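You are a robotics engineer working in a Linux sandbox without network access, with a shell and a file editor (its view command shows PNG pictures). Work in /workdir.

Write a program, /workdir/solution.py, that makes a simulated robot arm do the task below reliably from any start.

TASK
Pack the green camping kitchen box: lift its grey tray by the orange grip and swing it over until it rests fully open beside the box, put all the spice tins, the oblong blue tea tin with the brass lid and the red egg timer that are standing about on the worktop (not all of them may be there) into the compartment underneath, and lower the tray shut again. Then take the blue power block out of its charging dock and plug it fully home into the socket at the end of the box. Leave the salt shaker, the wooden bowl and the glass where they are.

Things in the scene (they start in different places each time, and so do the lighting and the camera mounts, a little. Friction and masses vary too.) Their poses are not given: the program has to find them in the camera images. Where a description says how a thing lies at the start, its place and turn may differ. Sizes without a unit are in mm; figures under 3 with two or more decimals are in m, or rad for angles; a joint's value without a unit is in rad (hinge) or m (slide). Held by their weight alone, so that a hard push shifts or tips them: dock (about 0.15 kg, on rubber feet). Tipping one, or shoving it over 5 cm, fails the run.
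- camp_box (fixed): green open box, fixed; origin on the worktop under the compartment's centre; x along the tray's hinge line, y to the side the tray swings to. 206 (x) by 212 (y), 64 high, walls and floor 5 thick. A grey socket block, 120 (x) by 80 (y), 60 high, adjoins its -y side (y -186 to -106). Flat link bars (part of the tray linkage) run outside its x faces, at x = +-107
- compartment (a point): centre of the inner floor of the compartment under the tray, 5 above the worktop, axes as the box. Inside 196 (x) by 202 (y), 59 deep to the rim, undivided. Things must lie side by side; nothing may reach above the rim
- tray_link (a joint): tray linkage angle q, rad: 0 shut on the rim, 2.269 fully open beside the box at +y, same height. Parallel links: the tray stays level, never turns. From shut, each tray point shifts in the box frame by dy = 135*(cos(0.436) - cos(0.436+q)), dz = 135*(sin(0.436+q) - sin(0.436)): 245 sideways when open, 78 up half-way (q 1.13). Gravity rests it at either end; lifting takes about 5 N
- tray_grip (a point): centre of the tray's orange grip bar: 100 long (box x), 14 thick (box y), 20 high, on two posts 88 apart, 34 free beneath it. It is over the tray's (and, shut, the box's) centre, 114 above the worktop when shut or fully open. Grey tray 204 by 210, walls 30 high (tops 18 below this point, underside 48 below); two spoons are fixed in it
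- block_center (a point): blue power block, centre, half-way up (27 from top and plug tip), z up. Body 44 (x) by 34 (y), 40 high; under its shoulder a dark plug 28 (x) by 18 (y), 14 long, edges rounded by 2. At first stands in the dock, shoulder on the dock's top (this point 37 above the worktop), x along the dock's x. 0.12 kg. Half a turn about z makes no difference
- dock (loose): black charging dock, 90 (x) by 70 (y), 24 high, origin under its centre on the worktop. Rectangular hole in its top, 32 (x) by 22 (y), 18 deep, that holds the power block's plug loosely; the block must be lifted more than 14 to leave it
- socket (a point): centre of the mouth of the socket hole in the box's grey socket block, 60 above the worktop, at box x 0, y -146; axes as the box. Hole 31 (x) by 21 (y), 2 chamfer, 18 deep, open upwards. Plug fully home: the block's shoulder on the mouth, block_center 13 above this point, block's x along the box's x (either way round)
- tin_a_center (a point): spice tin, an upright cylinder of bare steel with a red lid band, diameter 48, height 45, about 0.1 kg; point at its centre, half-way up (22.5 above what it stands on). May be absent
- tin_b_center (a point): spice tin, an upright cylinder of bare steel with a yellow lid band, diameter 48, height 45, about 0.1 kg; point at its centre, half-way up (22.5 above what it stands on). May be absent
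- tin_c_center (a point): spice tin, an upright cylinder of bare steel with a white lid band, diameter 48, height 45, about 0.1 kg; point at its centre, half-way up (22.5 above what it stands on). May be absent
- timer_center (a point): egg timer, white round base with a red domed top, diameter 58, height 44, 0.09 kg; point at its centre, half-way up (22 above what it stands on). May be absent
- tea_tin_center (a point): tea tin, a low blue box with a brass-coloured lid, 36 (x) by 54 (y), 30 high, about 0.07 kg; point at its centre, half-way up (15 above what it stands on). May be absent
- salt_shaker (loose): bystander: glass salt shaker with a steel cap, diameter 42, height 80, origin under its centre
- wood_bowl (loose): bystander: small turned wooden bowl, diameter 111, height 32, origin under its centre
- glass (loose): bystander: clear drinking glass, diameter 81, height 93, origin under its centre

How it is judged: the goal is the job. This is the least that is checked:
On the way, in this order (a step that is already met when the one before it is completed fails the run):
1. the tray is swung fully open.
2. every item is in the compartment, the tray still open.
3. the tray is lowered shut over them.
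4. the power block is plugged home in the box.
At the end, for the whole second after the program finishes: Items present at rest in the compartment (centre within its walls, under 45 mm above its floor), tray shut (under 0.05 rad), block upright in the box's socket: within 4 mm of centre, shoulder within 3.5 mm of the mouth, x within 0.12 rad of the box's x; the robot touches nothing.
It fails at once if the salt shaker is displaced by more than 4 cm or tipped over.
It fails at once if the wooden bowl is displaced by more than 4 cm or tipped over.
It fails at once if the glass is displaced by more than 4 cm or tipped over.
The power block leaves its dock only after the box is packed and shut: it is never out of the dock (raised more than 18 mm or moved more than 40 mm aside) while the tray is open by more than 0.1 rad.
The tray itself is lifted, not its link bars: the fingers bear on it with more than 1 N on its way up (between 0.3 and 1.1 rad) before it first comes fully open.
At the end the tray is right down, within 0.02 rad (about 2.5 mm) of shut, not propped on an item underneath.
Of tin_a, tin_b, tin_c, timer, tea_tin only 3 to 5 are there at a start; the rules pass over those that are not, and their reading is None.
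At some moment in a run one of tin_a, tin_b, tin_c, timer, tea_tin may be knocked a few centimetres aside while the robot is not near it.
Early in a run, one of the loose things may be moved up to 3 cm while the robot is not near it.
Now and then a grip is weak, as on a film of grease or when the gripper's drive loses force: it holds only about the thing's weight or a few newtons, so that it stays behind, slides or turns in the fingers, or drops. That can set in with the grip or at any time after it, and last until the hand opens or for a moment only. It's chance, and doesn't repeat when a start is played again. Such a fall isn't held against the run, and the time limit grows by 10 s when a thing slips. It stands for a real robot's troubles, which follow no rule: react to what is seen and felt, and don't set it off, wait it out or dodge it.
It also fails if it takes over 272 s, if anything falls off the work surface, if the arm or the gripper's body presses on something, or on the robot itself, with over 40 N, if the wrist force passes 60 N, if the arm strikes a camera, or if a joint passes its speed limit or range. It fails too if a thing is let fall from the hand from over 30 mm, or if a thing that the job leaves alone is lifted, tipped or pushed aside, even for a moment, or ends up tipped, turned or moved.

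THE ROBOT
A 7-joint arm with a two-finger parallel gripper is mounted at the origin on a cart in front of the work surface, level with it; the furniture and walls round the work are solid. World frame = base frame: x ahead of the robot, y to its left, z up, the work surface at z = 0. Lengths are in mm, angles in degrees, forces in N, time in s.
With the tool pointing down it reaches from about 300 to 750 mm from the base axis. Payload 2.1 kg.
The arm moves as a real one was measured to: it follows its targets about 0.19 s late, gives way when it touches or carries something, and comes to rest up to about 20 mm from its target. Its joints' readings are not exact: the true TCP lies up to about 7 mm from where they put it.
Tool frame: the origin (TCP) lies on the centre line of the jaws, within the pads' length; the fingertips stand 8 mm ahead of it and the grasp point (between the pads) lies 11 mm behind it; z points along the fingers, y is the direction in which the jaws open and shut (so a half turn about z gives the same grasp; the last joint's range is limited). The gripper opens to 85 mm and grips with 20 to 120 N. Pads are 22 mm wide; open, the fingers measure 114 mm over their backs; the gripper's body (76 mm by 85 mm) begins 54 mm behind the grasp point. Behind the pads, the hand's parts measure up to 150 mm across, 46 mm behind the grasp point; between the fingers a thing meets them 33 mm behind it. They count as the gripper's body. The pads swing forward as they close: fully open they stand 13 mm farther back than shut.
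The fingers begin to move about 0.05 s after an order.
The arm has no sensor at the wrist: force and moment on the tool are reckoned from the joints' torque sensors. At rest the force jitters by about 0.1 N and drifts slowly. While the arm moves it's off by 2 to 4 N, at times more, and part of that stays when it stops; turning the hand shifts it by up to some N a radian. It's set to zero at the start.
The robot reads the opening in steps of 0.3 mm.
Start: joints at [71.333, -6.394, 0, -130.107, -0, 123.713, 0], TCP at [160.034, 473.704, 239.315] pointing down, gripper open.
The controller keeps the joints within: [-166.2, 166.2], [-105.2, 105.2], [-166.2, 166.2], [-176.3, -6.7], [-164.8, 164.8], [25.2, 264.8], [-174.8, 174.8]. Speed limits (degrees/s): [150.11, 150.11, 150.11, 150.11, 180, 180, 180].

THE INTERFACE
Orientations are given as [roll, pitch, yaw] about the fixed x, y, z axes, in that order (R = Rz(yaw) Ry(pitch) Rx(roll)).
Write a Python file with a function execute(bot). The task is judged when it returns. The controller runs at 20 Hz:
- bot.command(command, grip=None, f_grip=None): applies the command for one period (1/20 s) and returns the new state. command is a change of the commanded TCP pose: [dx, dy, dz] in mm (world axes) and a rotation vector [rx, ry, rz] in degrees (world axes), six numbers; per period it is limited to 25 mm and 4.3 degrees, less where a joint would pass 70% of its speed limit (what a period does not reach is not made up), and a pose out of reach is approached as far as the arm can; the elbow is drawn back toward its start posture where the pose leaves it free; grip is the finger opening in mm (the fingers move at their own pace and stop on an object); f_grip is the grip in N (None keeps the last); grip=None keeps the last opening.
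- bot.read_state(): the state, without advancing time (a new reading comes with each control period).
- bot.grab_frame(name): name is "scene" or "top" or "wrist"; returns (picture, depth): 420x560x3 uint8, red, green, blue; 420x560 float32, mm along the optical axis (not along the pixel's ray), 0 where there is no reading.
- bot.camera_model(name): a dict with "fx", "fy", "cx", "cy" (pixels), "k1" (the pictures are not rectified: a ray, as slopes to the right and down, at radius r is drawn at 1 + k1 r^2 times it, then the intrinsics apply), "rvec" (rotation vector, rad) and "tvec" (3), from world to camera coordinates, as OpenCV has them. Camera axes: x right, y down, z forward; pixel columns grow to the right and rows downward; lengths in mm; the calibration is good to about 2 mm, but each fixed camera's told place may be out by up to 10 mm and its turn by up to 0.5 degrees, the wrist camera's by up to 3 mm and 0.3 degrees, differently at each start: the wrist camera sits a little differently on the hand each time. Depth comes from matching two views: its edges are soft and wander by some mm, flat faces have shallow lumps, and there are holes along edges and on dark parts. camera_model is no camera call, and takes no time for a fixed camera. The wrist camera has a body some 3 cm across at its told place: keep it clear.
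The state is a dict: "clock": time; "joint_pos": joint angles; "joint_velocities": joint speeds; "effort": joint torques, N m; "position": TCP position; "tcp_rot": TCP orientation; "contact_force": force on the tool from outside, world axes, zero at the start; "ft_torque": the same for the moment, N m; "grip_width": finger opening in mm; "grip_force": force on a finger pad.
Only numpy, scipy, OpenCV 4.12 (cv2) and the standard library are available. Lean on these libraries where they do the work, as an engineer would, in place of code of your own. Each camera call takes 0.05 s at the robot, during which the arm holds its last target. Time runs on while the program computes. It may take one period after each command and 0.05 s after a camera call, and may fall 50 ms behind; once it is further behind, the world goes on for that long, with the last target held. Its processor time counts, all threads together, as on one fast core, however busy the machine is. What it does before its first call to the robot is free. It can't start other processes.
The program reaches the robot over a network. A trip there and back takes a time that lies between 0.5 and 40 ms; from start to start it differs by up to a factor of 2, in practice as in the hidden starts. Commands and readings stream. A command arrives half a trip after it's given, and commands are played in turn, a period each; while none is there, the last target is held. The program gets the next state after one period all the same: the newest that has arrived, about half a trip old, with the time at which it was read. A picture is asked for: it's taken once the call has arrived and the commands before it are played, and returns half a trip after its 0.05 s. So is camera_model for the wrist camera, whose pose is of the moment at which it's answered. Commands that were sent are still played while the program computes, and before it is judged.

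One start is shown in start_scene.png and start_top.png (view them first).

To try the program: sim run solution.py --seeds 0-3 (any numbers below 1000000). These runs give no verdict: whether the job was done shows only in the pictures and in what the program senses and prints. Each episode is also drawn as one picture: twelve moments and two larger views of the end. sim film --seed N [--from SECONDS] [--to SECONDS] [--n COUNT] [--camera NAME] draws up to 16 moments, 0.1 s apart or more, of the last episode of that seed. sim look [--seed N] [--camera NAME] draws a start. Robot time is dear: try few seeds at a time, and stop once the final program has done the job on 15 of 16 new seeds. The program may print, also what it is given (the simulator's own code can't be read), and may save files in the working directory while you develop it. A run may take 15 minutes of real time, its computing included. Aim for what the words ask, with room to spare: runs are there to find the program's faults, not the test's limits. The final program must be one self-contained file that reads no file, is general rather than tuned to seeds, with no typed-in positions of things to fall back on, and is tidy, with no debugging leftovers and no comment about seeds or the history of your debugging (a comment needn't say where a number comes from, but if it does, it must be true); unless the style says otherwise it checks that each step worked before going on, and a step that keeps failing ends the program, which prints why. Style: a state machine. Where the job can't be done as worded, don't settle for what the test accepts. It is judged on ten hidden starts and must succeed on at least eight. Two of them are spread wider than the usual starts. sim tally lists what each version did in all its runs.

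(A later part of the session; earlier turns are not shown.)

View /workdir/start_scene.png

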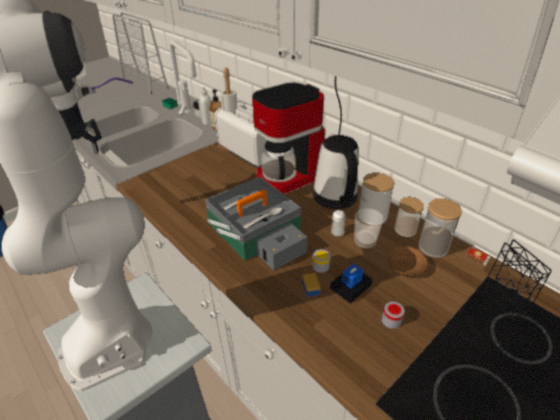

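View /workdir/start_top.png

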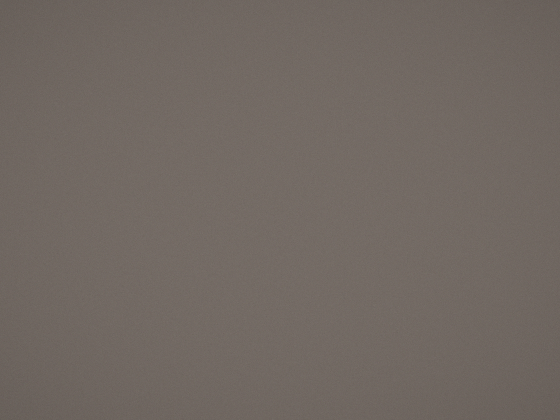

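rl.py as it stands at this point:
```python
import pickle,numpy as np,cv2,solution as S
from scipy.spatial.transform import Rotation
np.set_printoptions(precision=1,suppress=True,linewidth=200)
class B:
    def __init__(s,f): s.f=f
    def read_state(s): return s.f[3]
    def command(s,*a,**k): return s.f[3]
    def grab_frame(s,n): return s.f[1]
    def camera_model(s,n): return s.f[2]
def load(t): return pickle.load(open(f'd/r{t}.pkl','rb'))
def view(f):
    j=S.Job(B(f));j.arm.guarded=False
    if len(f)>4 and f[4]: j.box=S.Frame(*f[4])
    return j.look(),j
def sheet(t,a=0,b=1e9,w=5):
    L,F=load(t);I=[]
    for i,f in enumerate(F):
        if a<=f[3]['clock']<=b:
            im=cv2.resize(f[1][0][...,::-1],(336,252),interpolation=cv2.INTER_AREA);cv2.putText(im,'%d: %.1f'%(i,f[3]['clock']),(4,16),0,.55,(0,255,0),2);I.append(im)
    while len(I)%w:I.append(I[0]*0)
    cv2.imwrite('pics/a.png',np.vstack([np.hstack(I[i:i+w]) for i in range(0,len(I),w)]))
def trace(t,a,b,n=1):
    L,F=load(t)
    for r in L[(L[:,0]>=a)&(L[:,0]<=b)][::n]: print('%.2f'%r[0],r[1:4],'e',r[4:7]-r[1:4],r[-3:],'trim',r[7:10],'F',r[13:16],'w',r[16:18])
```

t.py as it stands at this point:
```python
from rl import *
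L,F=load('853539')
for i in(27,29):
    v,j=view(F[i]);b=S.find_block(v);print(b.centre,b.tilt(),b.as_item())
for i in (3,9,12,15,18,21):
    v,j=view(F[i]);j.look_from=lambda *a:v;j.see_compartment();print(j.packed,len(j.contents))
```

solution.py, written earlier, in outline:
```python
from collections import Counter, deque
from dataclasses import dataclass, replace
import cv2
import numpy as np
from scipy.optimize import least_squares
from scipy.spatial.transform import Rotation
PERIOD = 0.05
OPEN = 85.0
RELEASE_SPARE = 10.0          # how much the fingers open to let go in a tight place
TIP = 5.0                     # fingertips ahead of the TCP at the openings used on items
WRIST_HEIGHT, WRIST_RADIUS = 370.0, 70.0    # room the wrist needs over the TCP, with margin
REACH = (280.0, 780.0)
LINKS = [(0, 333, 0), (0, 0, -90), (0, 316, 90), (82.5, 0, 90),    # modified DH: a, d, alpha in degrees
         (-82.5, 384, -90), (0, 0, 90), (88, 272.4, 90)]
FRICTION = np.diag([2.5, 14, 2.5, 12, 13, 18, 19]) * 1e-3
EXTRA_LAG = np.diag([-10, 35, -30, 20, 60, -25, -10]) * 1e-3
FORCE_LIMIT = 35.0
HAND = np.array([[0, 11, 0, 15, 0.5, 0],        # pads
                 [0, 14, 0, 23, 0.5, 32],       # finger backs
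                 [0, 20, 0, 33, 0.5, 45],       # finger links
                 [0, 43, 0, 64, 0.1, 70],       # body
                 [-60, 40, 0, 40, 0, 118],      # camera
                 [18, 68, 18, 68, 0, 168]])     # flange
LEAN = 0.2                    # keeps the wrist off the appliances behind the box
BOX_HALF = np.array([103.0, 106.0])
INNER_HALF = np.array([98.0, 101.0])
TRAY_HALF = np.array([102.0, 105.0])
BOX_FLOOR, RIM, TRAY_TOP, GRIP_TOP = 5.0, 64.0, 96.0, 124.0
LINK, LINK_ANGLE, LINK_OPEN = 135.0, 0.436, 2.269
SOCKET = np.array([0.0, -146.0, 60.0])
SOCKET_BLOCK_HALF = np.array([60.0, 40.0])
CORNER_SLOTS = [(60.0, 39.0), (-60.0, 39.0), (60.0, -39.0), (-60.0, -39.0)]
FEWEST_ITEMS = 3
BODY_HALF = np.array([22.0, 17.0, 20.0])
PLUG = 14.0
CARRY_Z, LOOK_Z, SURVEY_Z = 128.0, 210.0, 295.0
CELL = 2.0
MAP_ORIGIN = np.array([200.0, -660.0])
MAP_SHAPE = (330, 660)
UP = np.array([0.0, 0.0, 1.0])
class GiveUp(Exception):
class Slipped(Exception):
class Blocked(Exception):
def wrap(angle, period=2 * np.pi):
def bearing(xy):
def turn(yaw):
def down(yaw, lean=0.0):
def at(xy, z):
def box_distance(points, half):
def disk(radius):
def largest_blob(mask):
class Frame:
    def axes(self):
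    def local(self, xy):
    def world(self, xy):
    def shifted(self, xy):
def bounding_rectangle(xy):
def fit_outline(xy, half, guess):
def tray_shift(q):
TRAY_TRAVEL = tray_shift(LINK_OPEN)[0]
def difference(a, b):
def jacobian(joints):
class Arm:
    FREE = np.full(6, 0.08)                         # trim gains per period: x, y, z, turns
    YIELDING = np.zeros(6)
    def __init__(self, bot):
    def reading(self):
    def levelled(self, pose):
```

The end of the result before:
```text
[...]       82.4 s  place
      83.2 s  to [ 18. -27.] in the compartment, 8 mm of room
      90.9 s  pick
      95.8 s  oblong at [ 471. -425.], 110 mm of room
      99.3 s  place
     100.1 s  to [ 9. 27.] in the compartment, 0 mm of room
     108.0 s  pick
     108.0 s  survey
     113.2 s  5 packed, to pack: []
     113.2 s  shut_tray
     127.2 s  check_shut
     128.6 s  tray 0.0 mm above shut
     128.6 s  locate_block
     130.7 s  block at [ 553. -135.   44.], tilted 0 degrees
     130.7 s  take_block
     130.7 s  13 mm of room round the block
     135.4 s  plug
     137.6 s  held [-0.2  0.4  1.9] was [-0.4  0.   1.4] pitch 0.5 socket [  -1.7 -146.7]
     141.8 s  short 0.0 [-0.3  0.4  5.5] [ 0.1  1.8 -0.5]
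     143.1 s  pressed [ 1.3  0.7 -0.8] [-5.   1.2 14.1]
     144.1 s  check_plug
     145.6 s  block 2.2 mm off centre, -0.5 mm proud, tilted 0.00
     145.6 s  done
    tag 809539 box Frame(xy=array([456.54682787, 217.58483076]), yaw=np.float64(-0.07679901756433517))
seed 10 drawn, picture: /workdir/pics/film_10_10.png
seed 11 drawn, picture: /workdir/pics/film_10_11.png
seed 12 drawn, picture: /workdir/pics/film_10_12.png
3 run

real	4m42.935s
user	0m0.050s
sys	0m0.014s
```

```bash
cd /workdir; cat > t.py <<'E'
from rl import *
from solution import *
def rect(f,v,j,z,fr,half=(75,55),s=4):
    # orthorectified colour + height at plane z, in frame fr
    m=f[2];g=np.dstack(np.meshgrid(np.arange(-half[0],half[0],1/s),np.arange(-half[1],half[1],1/s),indexing='ij'))
    W=np.dstack([fr.world(g),np.full(g.shape[:2],z)]).reshape(-1,3)
    p,r=j.arm.pose;p0,r0=j.arm.reading();W=r0.apply(r.inv().apply(W-p))+p0
    K=np.array([[m['fx'],0,m['cx']],[0,m['fy'],m['cy']],[0,0,1]])
    uv=cv2.projectPoints(W,np.array(m['rvec']),np.array(m['tvec']),K,np.array([m['k1'],0,0,0]))[0].reshape(g.shape).astype(np.float32)
    c=cv2.remap(f[1][0][...,::-1].copy(),uv,None,1);h=cv2.remap(cv2.applyColorMap(np.clip((v.z-z)*8+128,0,255).astype(np.uint8),cv2.COLORMAP_TURBO),uv,None,0)
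    for im in(c,h):
        for a,b in((60,40),(15.5,10.5),(17.5,12.5)):
            for sx in(-1,1):
                for sy in(-1,1): cv2.circle(im,(int((half[1]+sy*b)*s),int((half[0]+sx*a)*s)),2,(0,0,255),-1)
    return np.vstack([c,h])
if __name__=='__main__':
  I=[]
  for t in('853539','798068','839750','809539'):
    L,F=load(t);f=F[-2];v,j=view(f);s=find_socket(v,j.box);I.append(rect(f,v,j,60,s));print(j.arm.floor,j.arm.tilt.as_rotvec(degrees=True))
  cv2.imwrite('pics/a.png',np.hstack(I))
  # hand envelope
  I=[]
  for t in('798068','839750','809539'):
    L,F=load(t)
    for f in F[1:]:
        if f[0]=='scene':
            v=Camera(B(f),'scene').capture();s=f[3];r=Rotation.from_euler('xyz',s['tcp_rot'],degrees=True);q=r.inv().apply(v.points[v.valid&v.smooth]-s['position']);q=q[(abs(q[:,:2]).max(1)<130)]
            print(t,s['tcp_rot'])
            for h in range(60,380,30):
                k=(-q[:,2]>h)&(-q[:,2]<h+30)
                if k.sum()>5:print('  ',h,np.percentile(q[k,:2],[1,99],axis=0).T.ravel())
            break
E
python3 t.py
```

View /workdir/pics/a.png

View /workdir/pics/film_10_12.png

```text
2.9525194033903306 [0.7 0.7 0. ]
-0.10964600797447321 [0.7 0.6 0. ]
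1.4113837767729116 [0.3 0.7 0. ]
4.746031215126558 [0.7 0.6 0. ]
798068 [179.3 -12.2  -4.6]
   60 [ -85.6    3.4 -129.3   59. ]
   90 [-16.4   8.3  10.6  60.2]
   120 [-34.9  15.6   3.5  35.4]
   150 [-36.8  14.5  -0.   40.3]
   180 [-38.2  62.    1.5  76.3]
   210 [-35.2  52.7  14.3  59.5]
   240 [-123.7   23.6   24.4   44.6]
   270 [-129.4   14.1  -83.4   48.3]
   300 [-125.7   20.4 -101.1   46.6]
   330 [-108.9   21.5  -99.    37.7]
   360 [-115.9   -8.9  -90.2   10.8]
839750 [179.3 -12.   -5.8]
   60 [-123.1   -5.4 -116.9   64. ]
   90 [-36.6  -6.3  11.8  62.9]
   120 [-47.2  -1.   -2.3  37.2]
   150 [-50.5   7.8  -0.   65.1]
   180 [-52.6  57.6   8.3  75.8]
   210 [-50.9  28.7  17.2  43.3]
   240 [-127.6    0.7    5.9   44.9]
   270 [-129.3    5.8 -115.5   45.8]
   300 [-126.     2.1 -119.    42.1]
   330 [-102.8   10.4 -114.7   38.6]
   360 [-100.   -66.1 -108.9  -97.1]
809539 [-179.9  -12.5  -49.4]
   60 [ -7.7  22.1 -15.4  64.9]
   90 [-6.  20.2 11.6 62.9]
   120 [-19.3  18.5  27.6  37.1]
   150 [-4.  39.6 36.8 75.9]
   180 [12.5 77.2 10.  77.6]
   210 [27.5 43.1  5.3 37.4]
   240 [-123.7   44.    11.1  129.6]
   270 [-127.4   42.8   11.3  129.5]
   300 [-124.6   41.5    7.8  119.1]
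   330 [-125.5   39.8   -3.4   98.8]
   360 [-118.9  -88.7   59.8  105.8]
```

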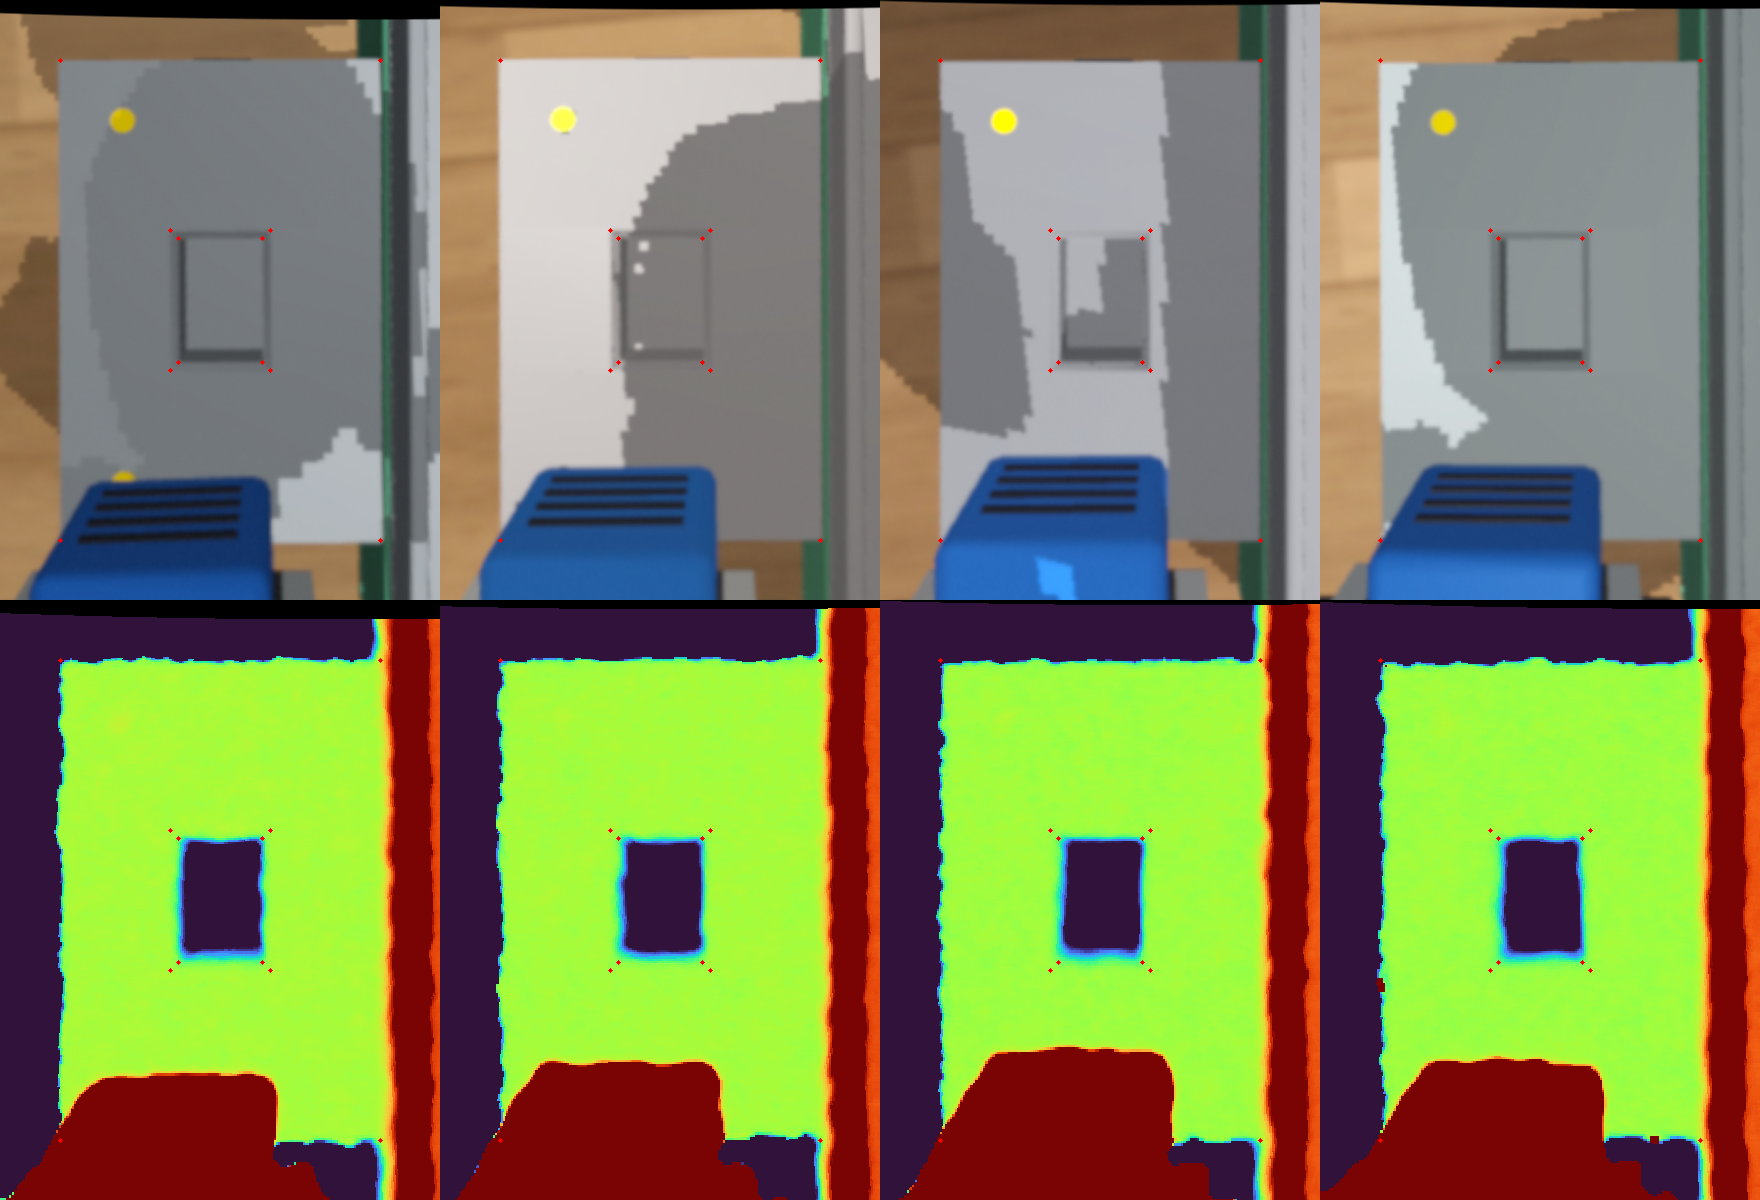

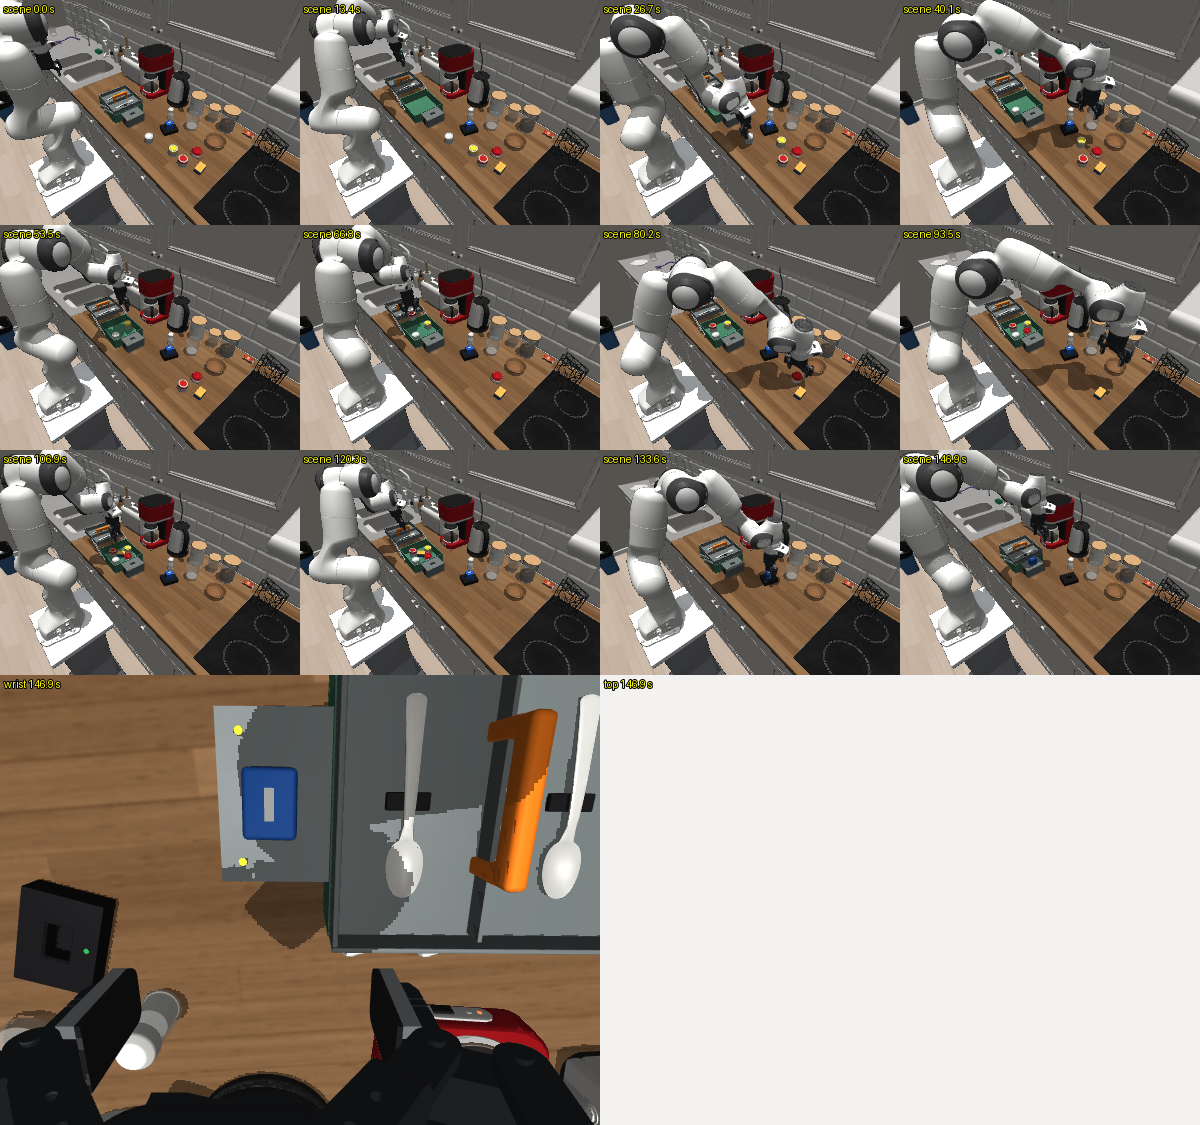

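```bash
cd /workdir; cat > t2.py <<'E'
from rl import *
from solution import *
import itertools,sys
I=[]
for t in sys.argv[1:]:
    L,F=load(t);f=[f for f in F if f[5]][0];v,j=view(f);g=Block(f[5][0],Rotation.from_quat(f[5][1]));b=block_in_hand(v,g);m=f[2]
    print(g.centre,b.centre,(b.rotation*g.rotation.inv()).as_rotvec(degrees=True),g.rotation.as_euler('xyz',degrees=True))
    p0,r0=j.arm.reading();K=np.array([[m['fx'],0,m['cx']],[0,m['fy'],m['cy']],[0,0,1]])
    im=cv2.resize(f[1][0][...,::-1],None,fx=3,fy=3);C=np.array(list(itertools.product((-1,1),repeat=3)))
    uv=cv2.projectPoints(r0.apply(b.rotation.apply(C*BODY_HALF)+b.centre)+p0,np.array(m['rvec']),np.array(m['tvec']),K,np.array([m['k1'],0,0,0]))[0][:,0]*3+1
    for a in range(8):
        for c in range(a):
            if (C[a]!=C[c]).sum()==1:cv2.line(im,tuple(uv[a].astype(int)),tuple(uv[c].astype(int)),(0,255,0))
    q=b.rotation.inv().apply(v.in_tool[v.blue()&v.smooth]-b.centre);pl=np.zeros((400,450,3),np.uint8)
    for x in q[::2]: cv2.circle(pl,(int(225+x[0]*7),int(200-x[2]*7)),0,(255,255,255))
    cv2.rectangle(pl,(225-154,60),(225+154,340),(0,255,0))
    I.append(np.vstack([im[660:1260,450:900],pl]))
cv2.imwrite('pics/a.png',np.hstack(I))
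E
python3 t2.py 853539 798068 839750 809539; python3 -c "
from rl import *
trace('798068',119,124,3);trace('798068',130.5,133.8,2)"
```

View /workdir/pics/a.png

```text
[-1.4 -0.1 -1.4] [ 0.1 -0.2 -3.6] [-0.   0.1  0. ] [180.   -0.2   0. ]
[-0.6  0.   1.9] [-0.4  2.3  1. ] [-0.  -0.6 -0. ] [-180.     0.4    0. ]
[-0.2  0.   1.4] [-1.  -0.4  1.4] [-0.   0.6  0. ] [-180.    -0.6    0. ]
[-0.4  0.   1.4] [-0.2  0.5  1.9] [ 0.  -0.5  0. ] [-180.     0.3    0. ]
119.03 [534.4  45.9 131. ] e [ 0.2 -9.3  1. ] [ 0.1 -0.3 -1.8] trim [ 1.7 -3.2  4.6] F [ 1.2  3.4 -0.9] w [32.9 59.6]
119.17 [534.4  45.9 131. ] e [-1.4  2.4  0.6] [ 0.1 -0.3 -0.8] trim [ 1.8 -3.4  4.5] F [ 1.2  3.4 -1.4] w [32.9 59.6]
119.33 [534.4  45.9 131. ] e [-1.3  1.6  0.5] [ 0.2 -0.3 -0.5] trim [ 1.8 -3.4  4.5] F [ 1.3  1.9 -1.3] w [32.9 59.6]
119.47 [534.4  45.9 131. ] e [-1.1  0.1  0.5] [ 0.2 -0.3 -0.3] trim [ 1.8 -3.4  4.5] F [ 0.9  2.6 -1. ] w [32.9 59.6]
119.76 [532.9  46.  130.5] e [ 0.4 -1.   1.1] [ 0.2 -0.3 -0.2] trim [ 1.8 -3.4  4.5] F [ 0.9  2.5 -1.1] w [32.9 59.6]
119.91 [515.   47.8 123.5] e [18.  -2.9  7.7] [ 0.3 -0.6 -0.2] trim [ 2.1 -3.2  4.4] F [ 1.7  2.4 -0.6] w [32.9 59.6]
120.06 [493.   49.9 115. ] e [31.2 -4.5 11.7] [ 0.5 -0.8  0.2] trim [ 2.1 -3.   4.3] F [ 3.7  2.  -0.7] w [32.9 59.6]
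120.21 [487.6  50.5 112.9] e [16.3 -1.9  4.9] [ 0.5 -0.7  0.3] trim [ 2.1 -3.   4.3] F [ 1.5  2.2 -1.6] w [32.9 59.6]
120.36 [487.6  50.5 112.9] e [ 1.  -0.2 -1. ] [ 0.5 -0.6  0.2] trim [ 2.1 -3.   4.4] F [ 0.3  2.2 -1.6] w [32.9 59.6]
120.51 [487.6  50.5 112.9] e [-2.  -1.8 -1.1] [ 0.5 -0.4  0.4] trim [ 2.6 -2.9  4.8] F [ 1.6  2.2 -1.3] w [32.9 59.6]
120.66 [487.6  50.5 112.9] e [-1.2 -2.9  0. ] [ 0.5 -0.2  0.5] trim [ 3.1 -2.4  5. ] F [ 2.4  3.  -1.3] w [32.9 59.6]
120.81 [487.6  50.5 112.9] e [-0.7 -2.6  0.4] [ 0.5 -0.   0.5] trim [ 3.4 -1.7  4.9] F [ 2.8  2.6 -1.2] w [32.9 59.6]
120.96 [487.6  50.5 112.9] e [-0.5 -1.5  0.5] [0.4 0.  0.4] trim [ 3.5 -1.2  4.8] F [ 2.5  2.7 -1.1] w [32.9 59.6]
121.11 [487.6  50.5 112.7] e [-0.5 -0.7  0.7] [0.3 0.  0. ] trim [ 3.6 -0.9  4.7] F [ 1.8  2.3 -1.2] w [32.9 59.6]
121.26 [487.6  50.5 111.5] e [-0.5 -0.4  1.9] [ 0.2  0.  -0.2] trim [ 3.8 -0.8  4.6] F [ 2.1  2.4 -1.3] w [32.9 59.6]
121.41 [487.6  50.5 109.4] e [-0.6 -0.4  3.7] [ 0.1 -0.  -0.3] trim [ 3.9 -0.7  4.4] F [ 1.8  2.3 -1.1] w [32.9 59.6]
121.56 [487.6  50.5 106.8] e [-0.5 -0.4  4.7] [ 0.1 -0.1 -0.3] trim [ 4.  -0.6  4.2] F [ 2.5  2.7 -0.8] w [32.9 59.6]
121.71 [487.6  50.5 104.1] e [-0.2 -0.5  4.9] [ 0.1 -0.1 -0.3] trim [ 4.1 -0.5  3.9] F [ 2.5  2.7 -0.9] w [32.9 59.6]
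121.86 [487.6  50.5 101.7] e [ 0.2 -0.6  4.3] [ 0.1 -0.1 -0.2] trim [ 4.1 -0.4  3.7] F [ 2.6  2.2 -1.4] w [32.9 59.6]
122.01 [487.6  50.5  99.9] e [ 0.5 -0.8  3.2] [ 0.1 -0.1 -0.2] trim [ 4.1 -0.2  3.6] F [ 2.1  2.1 -1.5] w [32.9 59.6]
122.16 [487.6  50.5  99. ] e [ 0.7 -0.9  1.6] [ 0.1 -0.1 -0.2] trim [ 3.9 -0.1  3.6] F [ 1.8  2.4 -1.5] w [32.9 59.6]
122.31 [487.6  50.5  98.9] e [ 0.7 -0.8  0.1] [ 0.  -0.1 -0.2] trim [3.8 0.1 3.7] F [ 2.1  1.8 -1.1] w [32.9 59.6]
122.46 [487.6  50.5  98.9] e [ 0.6 -0.7 -0.4] [ 0.1 -0.1 -0.2] trim [3.6 0.3 3.8] F [ 2.1  1.8 -1.2] w [32.9 59.6]
122.61 [487.6  50.5  98.6] e [ 0.6 -0.5 -0.2] [ 0.1 -0.  -0.2] trim [3.5 0.5 3.9] F [ 2.   1.9 -1.2] w [32.9 59.6]
122.76 [487.6  50.5  97.2] e [ 0.6 -0.4  1.3] [ 0.1 -0.  -0.3] trim [3.3 0.6 4. ] F [ 1.8  1.8 -1.5] w [32.9 59.6]
122.91 [487.6  50.5  94.8] e [ 0.5 -0.4  3.4] [ 0.1  0.  -0.3] trim [3.2 0.7 4.1] F [ 2.   1.7 -1.4] w [32.9 59.6]
123.06 [487.6  50.5  92. ] e [ 0.3 -0.5  4.9] [ 0.1  0.  -0.2] trim [3.1 0.7 3.9] F [ 1.9  1.7 -1.6] w [32.9 59.6]
123.21 [487.6  50.5  89.4] e [ 0.4 -0.3  5.6] [ 0.   0.1 -0.1] trim [3.  0.8 3.7] F [0.9 1.1 1.5] w [32.9 60.1]
123.36 [487.6  50.5  87.6] e [ 0.8 -0.3  7.5] [ 0.   0.2 -0.1] trim [2.9 0.9 3.2] F [0.9 1.  1.8] w [32.9 60. ]
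123.51 [487.6  50.5  86.9] e [ 0.9 -0.2  8.1] [ 0.   0.3 -0.1] trim [2.7 1.  2. ] F [-0.   0.7  4.2] w [32.9 60.2]
123.66 [487.6  50.5  86.9] e [ 0.9 -0.2  8. ] [ 0.   0.3 -0. ] trim [2.5 1.  0.7] F [-0.5  0.7  5.7] w [32.9 60.5]
123.81 [489.   50.2  99.4] e [-0.5  0.  -4.5] [ 0.   0.1 -0. ] trim [ 2.4  1.  -0.3] F [-0.6  0.7  6.7] w [32.9 60.6]
123.96 [490.4  50.2 111.7] e [ -1.9   0.3 -16.4] [-0.1  0.3  0.1] trim [ 2.4  1.  -0.3] F [ 2.3  0.4 -2.1] w [32.9 59.6]
130.51 [484.6  50.7  98.9] e [0.4 0.1 0.2] [-0.  -0.1 -0.1] trim [ 3.9 -0.3  3.9] F [ 1.9  2.  -1.3] w [32.9 59.7]
130.61 [484.6  50.7  98.9] e [ 0.5  0.1 -0.1] [-0.  -0.1 -0.1] trim [ 3.9 -0.3  3.9] F [ 2.   1.9 -1.6] w [32.9 59.7]
130.71 [484.6  50.7  98.6] e [0.5 0.2 0.1] [-0.  -0.1 -0.1] trim [ 3.8 -0.3  3.9] F [ 2.   1.5 -1.4] w [32.9 59.7]
130.81 [484.6  50.7  97.8] e [0.6 0.2 1. ] [-0.  -0.1 -0.1] trim [ 3.7 -0.4  4. ] F [ 1.9  1.6 -1.5] w [32.9 59.7]
130.91 [484.6  50.7  96.5] e [0.6 0.2 2.2] [-0.  -0.  -0.1] trim [ 3.6 -0.4  4. ] F [ 1.8  1.5 -1.5] w [32.9 59.7]
131.01 [484.6  50.7  94.8] e [0.5 0.2 3.6] [-0.1 -0.  -0. ] trim [ 3.5 -0.4  3.9] F [ 1.7  1.5 -1.5] w [32.9 59.7]
131.11 [484.6  50.7  92.9] e [0.4 0.2 4.6] [-0.1  0.  -0. ] trim [ 3.4 -0.5  3.8] F [ 1.5  1.4 -1.7] w [32.9 59.7]
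131.21 [484.6  50.7  91.1] e [0.3 0.3 5. ] [-0.1  0.  -0. ] trim [ 3.4 -0.5  3.7] F [ 1.6  1.6 -1.7] w [32.9 59.7]
131.31 [484.6  50.7  89.4] e [0.5 0.3 5.6] [-0.1  0.1  0. ] trim [ 3.4 -0.5  3.6] F [0.7 1.3 2.9] w [32.9 60.3]
131.41 [484.6  50.7  88.1] e [0.7 0.3 7. ] [-0.1  0.1  0. ] trim [ 3.3 -0.6  3.2] F [0.4 1.1 2.2] w [32.9 60.2]
131.51 [484.6  50.7  87.2] e [0.9 0.5 7.2] [-0.1  0.2  0. ] trim [ 3.2 -0.6  2.7] F [ 1.3  1.3 -0.2] w [32.9 59.7]
131.61 [484.6  50.7  86.9] e [0.9 0.6 4.7] [-0.1  0.3  0. ] trim [ 3.  -0.7  2.1] F [ 2.3  1.  -0.5] w [32.9 59.7]
131.71 [484.6  50.7  86.9] e [0.9 0.5 1.7] [-0.1  0.2  0. ] trim [ 2.9 -0.8  1.7] F [ 2.8  1.3 -0.4] w [32.9 59.7]
131.81 [484.6  50.7  86.9] e [ 0.9  0.5 -0.4] [-0.1  0.2  0. ] trim [ 2.8 -0.9  1.6] F [ 2.9  2.3 -1. ] w [32.9 59.7]
131.91 [484.6  50.7  86.9] e [ 0.9  0.5 -1.4] [-0.1  0.2  0. ] trim [ 2.6 -1.   1.7] F [ 3.   2.3 -0.3] w [32.9 59.7]
132.01 [484.6  50.7  86.8] e [ 0.9  0.5 -1.4] [-0.1  0.2  0. ] trim [ 2.5 -1.1  2. ] F [ 3.   2.3 -0.3] w [32.9 59.7]
132.11 [484.6  50.7  86.1] e [ 0.9  0.5 -0.7] [-0.1  0.2  0. ] trim [ 2.5 -1.1  2. ] F [ 2.9  2.3 -0.4] w [32.9 59.7]
132.21 [484.6  50.7  84.6] e [0.9 0.5 0.8] [-0.1  0.2  0. ] trim [ 2.5 -1.1  2. ] F [ 3.   2.4 -0.4] w [32.9 59.7]
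132.31 [484.6  50.7  82.5] e [0.9 0.5 2.8] [-0.1  0.2  0. ] trim [ 2.5 -1.1  2. ] F [ 3.1  2.3 -0.1] w [32.9 59.7]
132.41 [484.6  50.7  80. ] e [0.9 0.5 4.9] [-0.1  0.2  0. ] trim [ 2.5 -1.1  2. ] F [ 3.6  2.3 -0.1] w [32.9 59.7]
132.51 [484.6  50.7  77. ] e [0.9 0.6 6.4] [-0.1  0.2  0. ] trim [ 2.5 -1.1  2. ] F [ 2.8  2.4 -0.1] w [32.9 59.7]
132.61 [484.6  50.7  73.9] e [0.9 0.6 7.3] [-0.1  0.2  0. ] trim [ 2.5 -1.1  2. ] F [2.5 1.9 4.5] w [32.9 60.4]
132.71 [484.6  50.7  70.8] e [ 1.4  0.6 10.4] [-0.2  0.2  0. ] trim [ 2.5 -1.1  2. ] F [0.4 1.6 5.8] w [32.9 60.3]
132.81 [484.6  50.7  67.9] e [ 1.4  0.6 13.3] [-0.2  0.2  0. ] trim [ 2.5 -1.1  2. ] F [0.  1.6 7.4] w [32.9 60.4]
132.91 [484.6  50.7  65.3] e [ 1.4  0.6 15.8] [-0.2  0.2  0. ] trim [ 2.5 -1.1  2. ] F [-0.9  1.6 10. ] w [32.9 60.7]
133.01 [484.6  50.7  65.3] e [ 1.4  0.5 15.7] [-0.2  0.3  0. ] trim [ 2.5 -1.1  2. ] F [-1.8  1.7 12.6] w [32.9 61.1]
133.11 [484.6  50.7  65.3] e [ 1.4  0.5 15.7] [-0.2  0.3  0. ] trim [ 2.5 -1.1  2. ] F [-2.5  1.5 14.3] w [32.9 61.3]
133.21 [484.6  50.7  65.3] e [ 1.4  0.5 15.7] [-0.2  0.3  0. ] trim [ 2.5 -1.1  2. ] F [-2.5  1.5 14.4] w [32.9 61.3]
133.31 [485.9  51.3  81. ] e [ 0. -0. -0.] [0. 0. 0.] trim [ 2.5 -1.1  2. ] F [-2.5  1.5 14.4] w [32.9 61.3]
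133.41 [485.9  51.3  81. ] e [0.1 0.  0.2] [-0.  0. -0.] trim [ 2.5 -1.1  2. ] F [0.9 1.8 4.5] w [32.9 60.3]
133.51 [485.9  51.3  81. ] e [0.1 0.  0.2] [-0.  0. -0.] trim [ 2.5 -1.1  2. ] F [0.8 1.8 4.4] w [32.9 60.3]
133.61 [485.9  51.3  81. ] e [0.1 0.  0.2] [-0.  0. -0.] trim [ 2.5 -1.1  2. ] F [1.7 1.9 0.3] w [33.5 28.5]
133.71 [485.9  51.3  81. ] e [-0.  0.  0.] [-0.  0. -0.] trim [ 2.5 -1.1  2. ] F [1.5 1.8 0.3] w [42.8  0. ]
```

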